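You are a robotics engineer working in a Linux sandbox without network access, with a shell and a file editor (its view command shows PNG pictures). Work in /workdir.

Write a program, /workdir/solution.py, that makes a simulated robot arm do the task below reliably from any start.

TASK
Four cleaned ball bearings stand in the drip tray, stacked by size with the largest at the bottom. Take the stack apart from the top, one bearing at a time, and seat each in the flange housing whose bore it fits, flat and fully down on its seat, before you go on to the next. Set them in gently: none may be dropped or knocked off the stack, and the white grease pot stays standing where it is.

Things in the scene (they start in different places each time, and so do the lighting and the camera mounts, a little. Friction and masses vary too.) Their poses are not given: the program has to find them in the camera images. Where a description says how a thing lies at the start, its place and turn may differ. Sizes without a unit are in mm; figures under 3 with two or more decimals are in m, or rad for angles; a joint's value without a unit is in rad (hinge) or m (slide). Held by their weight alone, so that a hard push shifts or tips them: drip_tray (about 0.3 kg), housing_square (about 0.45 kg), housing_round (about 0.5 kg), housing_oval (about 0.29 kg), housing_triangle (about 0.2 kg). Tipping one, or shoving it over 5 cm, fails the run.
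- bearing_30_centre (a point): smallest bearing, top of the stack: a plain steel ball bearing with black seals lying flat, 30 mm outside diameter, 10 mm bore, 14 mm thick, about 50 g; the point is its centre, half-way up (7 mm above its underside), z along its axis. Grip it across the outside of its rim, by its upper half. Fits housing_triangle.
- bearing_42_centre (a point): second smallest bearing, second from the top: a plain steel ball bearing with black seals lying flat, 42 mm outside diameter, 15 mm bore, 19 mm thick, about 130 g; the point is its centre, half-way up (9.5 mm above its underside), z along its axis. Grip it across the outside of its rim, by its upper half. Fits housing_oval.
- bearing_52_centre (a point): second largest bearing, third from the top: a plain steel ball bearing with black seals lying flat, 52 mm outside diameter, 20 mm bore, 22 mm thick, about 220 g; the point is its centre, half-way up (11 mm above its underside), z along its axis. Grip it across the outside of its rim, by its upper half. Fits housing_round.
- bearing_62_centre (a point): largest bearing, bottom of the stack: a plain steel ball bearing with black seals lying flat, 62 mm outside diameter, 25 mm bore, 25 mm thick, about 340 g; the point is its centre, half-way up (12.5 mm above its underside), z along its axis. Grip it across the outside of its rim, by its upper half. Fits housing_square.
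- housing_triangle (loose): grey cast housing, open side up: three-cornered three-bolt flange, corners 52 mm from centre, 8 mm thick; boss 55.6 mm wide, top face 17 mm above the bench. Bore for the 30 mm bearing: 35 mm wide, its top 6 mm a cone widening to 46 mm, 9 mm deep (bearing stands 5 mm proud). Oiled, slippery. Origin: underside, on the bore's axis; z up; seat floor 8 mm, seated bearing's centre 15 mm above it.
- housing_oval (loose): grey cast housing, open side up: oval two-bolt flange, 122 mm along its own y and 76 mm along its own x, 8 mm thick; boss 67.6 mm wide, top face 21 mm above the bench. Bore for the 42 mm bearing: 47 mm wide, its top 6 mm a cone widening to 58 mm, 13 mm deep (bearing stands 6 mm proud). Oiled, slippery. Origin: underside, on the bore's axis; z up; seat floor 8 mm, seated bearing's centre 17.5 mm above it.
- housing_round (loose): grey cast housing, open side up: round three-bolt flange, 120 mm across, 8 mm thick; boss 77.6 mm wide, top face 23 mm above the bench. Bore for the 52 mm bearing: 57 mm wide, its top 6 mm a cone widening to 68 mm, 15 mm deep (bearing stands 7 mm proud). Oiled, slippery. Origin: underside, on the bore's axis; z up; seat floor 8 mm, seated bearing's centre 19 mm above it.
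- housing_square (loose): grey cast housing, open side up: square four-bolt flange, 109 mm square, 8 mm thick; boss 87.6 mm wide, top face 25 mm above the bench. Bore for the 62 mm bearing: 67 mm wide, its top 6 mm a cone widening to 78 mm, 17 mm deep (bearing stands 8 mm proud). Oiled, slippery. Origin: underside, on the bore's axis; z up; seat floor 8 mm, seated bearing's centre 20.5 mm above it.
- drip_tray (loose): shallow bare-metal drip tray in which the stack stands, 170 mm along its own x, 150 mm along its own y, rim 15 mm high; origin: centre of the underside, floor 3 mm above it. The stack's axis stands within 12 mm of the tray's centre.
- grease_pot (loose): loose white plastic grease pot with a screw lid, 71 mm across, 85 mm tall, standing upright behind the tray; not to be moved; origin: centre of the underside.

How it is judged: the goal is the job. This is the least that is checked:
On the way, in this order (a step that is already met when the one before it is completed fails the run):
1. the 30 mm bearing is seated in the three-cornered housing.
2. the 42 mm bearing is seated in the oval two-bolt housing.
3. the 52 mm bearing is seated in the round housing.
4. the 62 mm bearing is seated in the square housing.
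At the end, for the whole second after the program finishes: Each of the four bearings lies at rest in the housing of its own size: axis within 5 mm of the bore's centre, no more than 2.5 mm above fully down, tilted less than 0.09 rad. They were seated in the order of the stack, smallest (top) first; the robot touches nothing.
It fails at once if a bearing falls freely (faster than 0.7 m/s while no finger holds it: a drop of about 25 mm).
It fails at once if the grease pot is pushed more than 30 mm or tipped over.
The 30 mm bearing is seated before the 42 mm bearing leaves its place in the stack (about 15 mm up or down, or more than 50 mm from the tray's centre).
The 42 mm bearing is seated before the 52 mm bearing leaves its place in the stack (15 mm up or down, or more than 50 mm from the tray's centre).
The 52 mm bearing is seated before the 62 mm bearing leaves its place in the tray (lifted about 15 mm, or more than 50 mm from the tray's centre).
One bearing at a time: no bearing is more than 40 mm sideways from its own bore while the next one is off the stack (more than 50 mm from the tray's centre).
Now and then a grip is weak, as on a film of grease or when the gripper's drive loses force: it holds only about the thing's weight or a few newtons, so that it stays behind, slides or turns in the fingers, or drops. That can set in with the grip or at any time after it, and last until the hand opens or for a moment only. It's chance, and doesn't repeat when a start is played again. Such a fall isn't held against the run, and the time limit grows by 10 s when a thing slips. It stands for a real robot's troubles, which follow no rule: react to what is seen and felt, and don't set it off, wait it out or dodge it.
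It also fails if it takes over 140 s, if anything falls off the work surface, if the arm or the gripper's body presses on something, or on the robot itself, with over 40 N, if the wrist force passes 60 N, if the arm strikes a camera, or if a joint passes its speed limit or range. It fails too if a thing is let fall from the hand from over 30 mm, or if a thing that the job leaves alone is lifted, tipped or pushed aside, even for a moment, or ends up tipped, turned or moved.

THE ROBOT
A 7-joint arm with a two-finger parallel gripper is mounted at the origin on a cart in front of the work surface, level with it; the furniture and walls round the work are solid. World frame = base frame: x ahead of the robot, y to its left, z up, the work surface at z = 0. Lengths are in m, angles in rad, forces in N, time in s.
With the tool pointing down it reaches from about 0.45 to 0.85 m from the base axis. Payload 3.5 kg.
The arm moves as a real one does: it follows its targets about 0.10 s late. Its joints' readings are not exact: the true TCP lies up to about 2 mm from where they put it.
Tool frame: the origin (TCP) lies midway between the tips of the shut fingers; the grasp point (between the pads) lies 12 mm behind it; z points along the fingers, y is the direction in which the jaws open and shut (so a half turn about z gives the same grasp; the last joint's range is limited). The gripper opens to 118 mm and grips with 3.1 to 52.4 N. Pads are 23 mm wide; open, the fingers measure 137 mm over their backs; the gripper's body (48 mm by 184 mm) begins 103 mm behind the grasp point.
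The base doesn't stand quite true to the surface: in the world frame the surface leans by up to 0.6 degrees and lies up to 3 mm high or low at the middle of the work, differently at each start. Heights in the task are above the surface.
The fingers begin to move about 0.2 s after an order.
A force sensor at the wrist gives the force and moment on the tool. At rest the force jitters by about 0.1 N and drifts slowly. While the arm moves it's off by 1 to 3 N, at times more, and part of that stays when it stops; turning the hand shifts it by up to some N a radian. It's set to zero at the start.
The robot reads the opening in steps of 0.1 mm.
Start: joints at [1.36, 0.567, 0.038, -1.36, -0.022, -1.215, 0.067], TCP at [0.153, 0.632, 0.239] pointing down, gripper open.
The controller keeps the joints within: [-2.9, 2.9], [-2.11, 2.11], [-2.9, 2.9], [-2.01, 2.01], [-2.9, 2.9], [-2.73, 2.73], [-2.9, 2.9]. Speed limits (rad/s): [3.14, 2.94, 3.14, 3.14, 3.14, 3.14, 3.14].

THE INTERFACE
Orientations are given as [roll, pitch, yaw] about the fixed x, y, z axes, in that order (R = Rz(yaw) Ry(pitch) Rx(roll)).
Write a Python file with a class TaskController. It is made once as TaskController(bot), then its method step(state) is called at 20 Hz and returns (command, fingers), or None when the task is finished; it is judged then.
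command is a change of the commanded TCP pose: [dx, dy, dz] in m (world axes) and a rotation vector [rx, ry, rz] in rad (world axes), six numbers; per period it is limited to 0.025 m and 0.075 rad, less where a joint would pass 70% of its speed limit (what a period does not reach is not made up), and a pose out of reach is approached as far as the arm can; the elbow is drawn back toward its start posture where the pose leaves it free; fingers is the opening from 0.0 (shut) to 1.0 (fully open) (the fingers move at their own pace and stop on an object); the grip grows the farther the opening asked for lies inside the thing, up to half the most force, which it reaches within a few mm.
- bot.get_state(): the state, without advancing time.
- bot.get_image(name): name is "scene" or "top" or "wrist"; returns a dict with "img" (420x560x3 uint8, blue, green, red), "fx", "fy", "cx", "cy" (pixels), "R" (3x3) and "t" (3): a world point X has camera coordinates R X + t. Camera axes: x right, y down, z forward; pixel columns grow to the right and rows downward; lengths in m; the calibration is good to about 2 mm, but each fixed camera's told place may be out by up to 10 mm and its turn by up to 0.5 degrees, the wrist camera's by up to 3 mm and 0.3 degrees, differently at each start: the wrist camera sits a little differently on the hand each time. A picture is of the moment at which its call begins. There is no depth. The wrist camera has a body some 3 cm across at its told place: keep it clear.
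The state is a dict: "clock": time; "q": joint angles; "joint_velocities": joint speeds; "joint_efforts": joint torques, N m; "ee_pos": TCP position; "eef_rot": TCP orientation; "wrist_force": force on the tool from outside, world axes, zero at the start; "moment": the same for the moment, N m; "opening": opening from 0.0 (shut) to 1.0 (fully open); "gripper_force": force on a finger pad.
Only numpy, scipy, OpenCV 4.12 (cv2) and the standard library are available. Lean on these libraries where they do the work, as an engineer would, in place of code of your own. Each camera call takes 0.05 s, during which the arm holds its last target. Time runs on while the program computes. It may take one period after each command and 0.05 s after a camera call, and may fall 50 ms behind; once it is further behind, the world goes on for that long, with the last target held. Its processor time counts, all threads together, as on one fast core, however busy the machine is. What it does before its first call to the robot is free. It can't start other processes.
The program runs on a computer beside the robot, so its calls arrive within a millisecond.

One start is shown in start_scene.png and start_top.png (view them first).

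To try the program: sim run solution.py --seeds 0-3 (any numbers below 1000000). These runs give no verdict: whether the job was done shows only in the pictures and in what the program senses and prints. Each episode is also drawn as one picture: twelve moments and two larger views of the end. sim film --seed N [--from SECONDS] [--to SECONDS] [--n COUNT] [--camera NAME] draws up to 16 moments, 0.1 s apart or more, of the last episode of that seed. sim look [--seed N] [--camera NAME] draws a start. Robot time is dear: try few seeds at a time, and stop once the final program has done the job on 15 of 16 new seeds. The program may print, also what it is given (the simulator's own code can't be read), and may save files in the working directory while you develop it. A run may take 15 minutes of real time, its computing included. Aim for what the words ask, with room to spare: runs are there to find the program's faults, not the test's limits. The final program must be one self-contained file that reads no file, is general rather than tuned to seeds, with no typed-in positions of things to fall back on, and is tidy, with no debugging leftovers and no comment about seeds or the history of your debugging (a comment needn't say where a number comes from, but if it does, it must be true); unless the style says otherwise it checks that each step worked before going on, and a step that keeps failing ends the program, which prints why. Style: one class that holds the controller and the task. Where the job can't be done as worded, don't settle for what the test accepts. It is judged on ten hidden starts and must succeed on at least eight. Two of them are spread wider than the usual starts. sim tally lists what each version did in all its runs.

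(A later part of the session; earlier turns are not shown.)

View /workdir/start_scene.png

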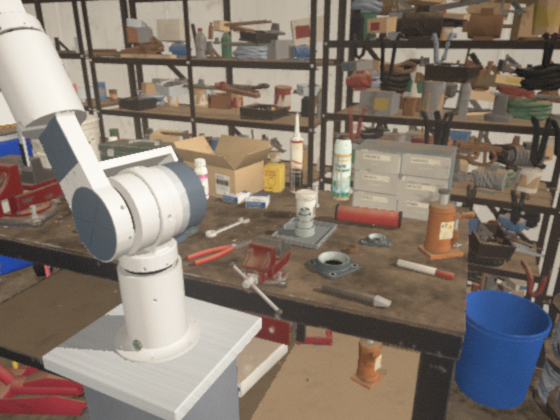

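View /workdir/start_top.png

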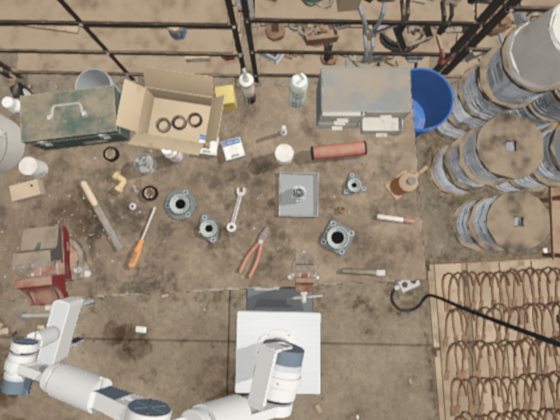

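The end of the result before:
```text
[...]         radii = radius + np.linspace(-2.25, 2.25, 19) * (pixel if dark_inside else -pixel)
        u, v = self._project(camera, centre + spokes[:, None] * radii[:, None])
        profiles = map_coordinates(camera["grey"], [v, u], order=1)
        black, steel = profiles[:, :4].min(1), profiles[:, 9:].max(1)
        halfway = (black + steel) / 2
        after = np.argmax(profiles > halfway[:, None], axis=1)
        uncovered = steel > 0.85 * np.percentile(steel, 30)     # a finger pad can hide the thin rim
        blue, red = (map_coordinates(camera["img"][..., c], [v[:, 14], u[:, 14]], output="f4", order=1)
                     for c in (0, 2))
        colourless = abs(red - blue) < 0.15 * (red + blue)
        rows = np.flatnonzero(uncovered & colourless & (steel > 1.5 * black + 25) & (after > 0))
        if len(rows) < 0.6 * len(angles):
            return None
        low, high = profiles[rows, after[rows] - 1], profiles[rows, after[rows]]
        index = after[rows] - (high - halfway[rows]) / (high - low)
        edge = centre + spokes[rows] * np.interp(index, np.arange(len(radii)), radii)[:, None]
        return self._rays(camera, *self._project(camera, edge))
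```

View /workdir/pics/part_6_2015.png

View /workdir/pics/film_38_5.png

View /workdir/pics/film_35_11.png

View /workdir/pics/film_35_12.png

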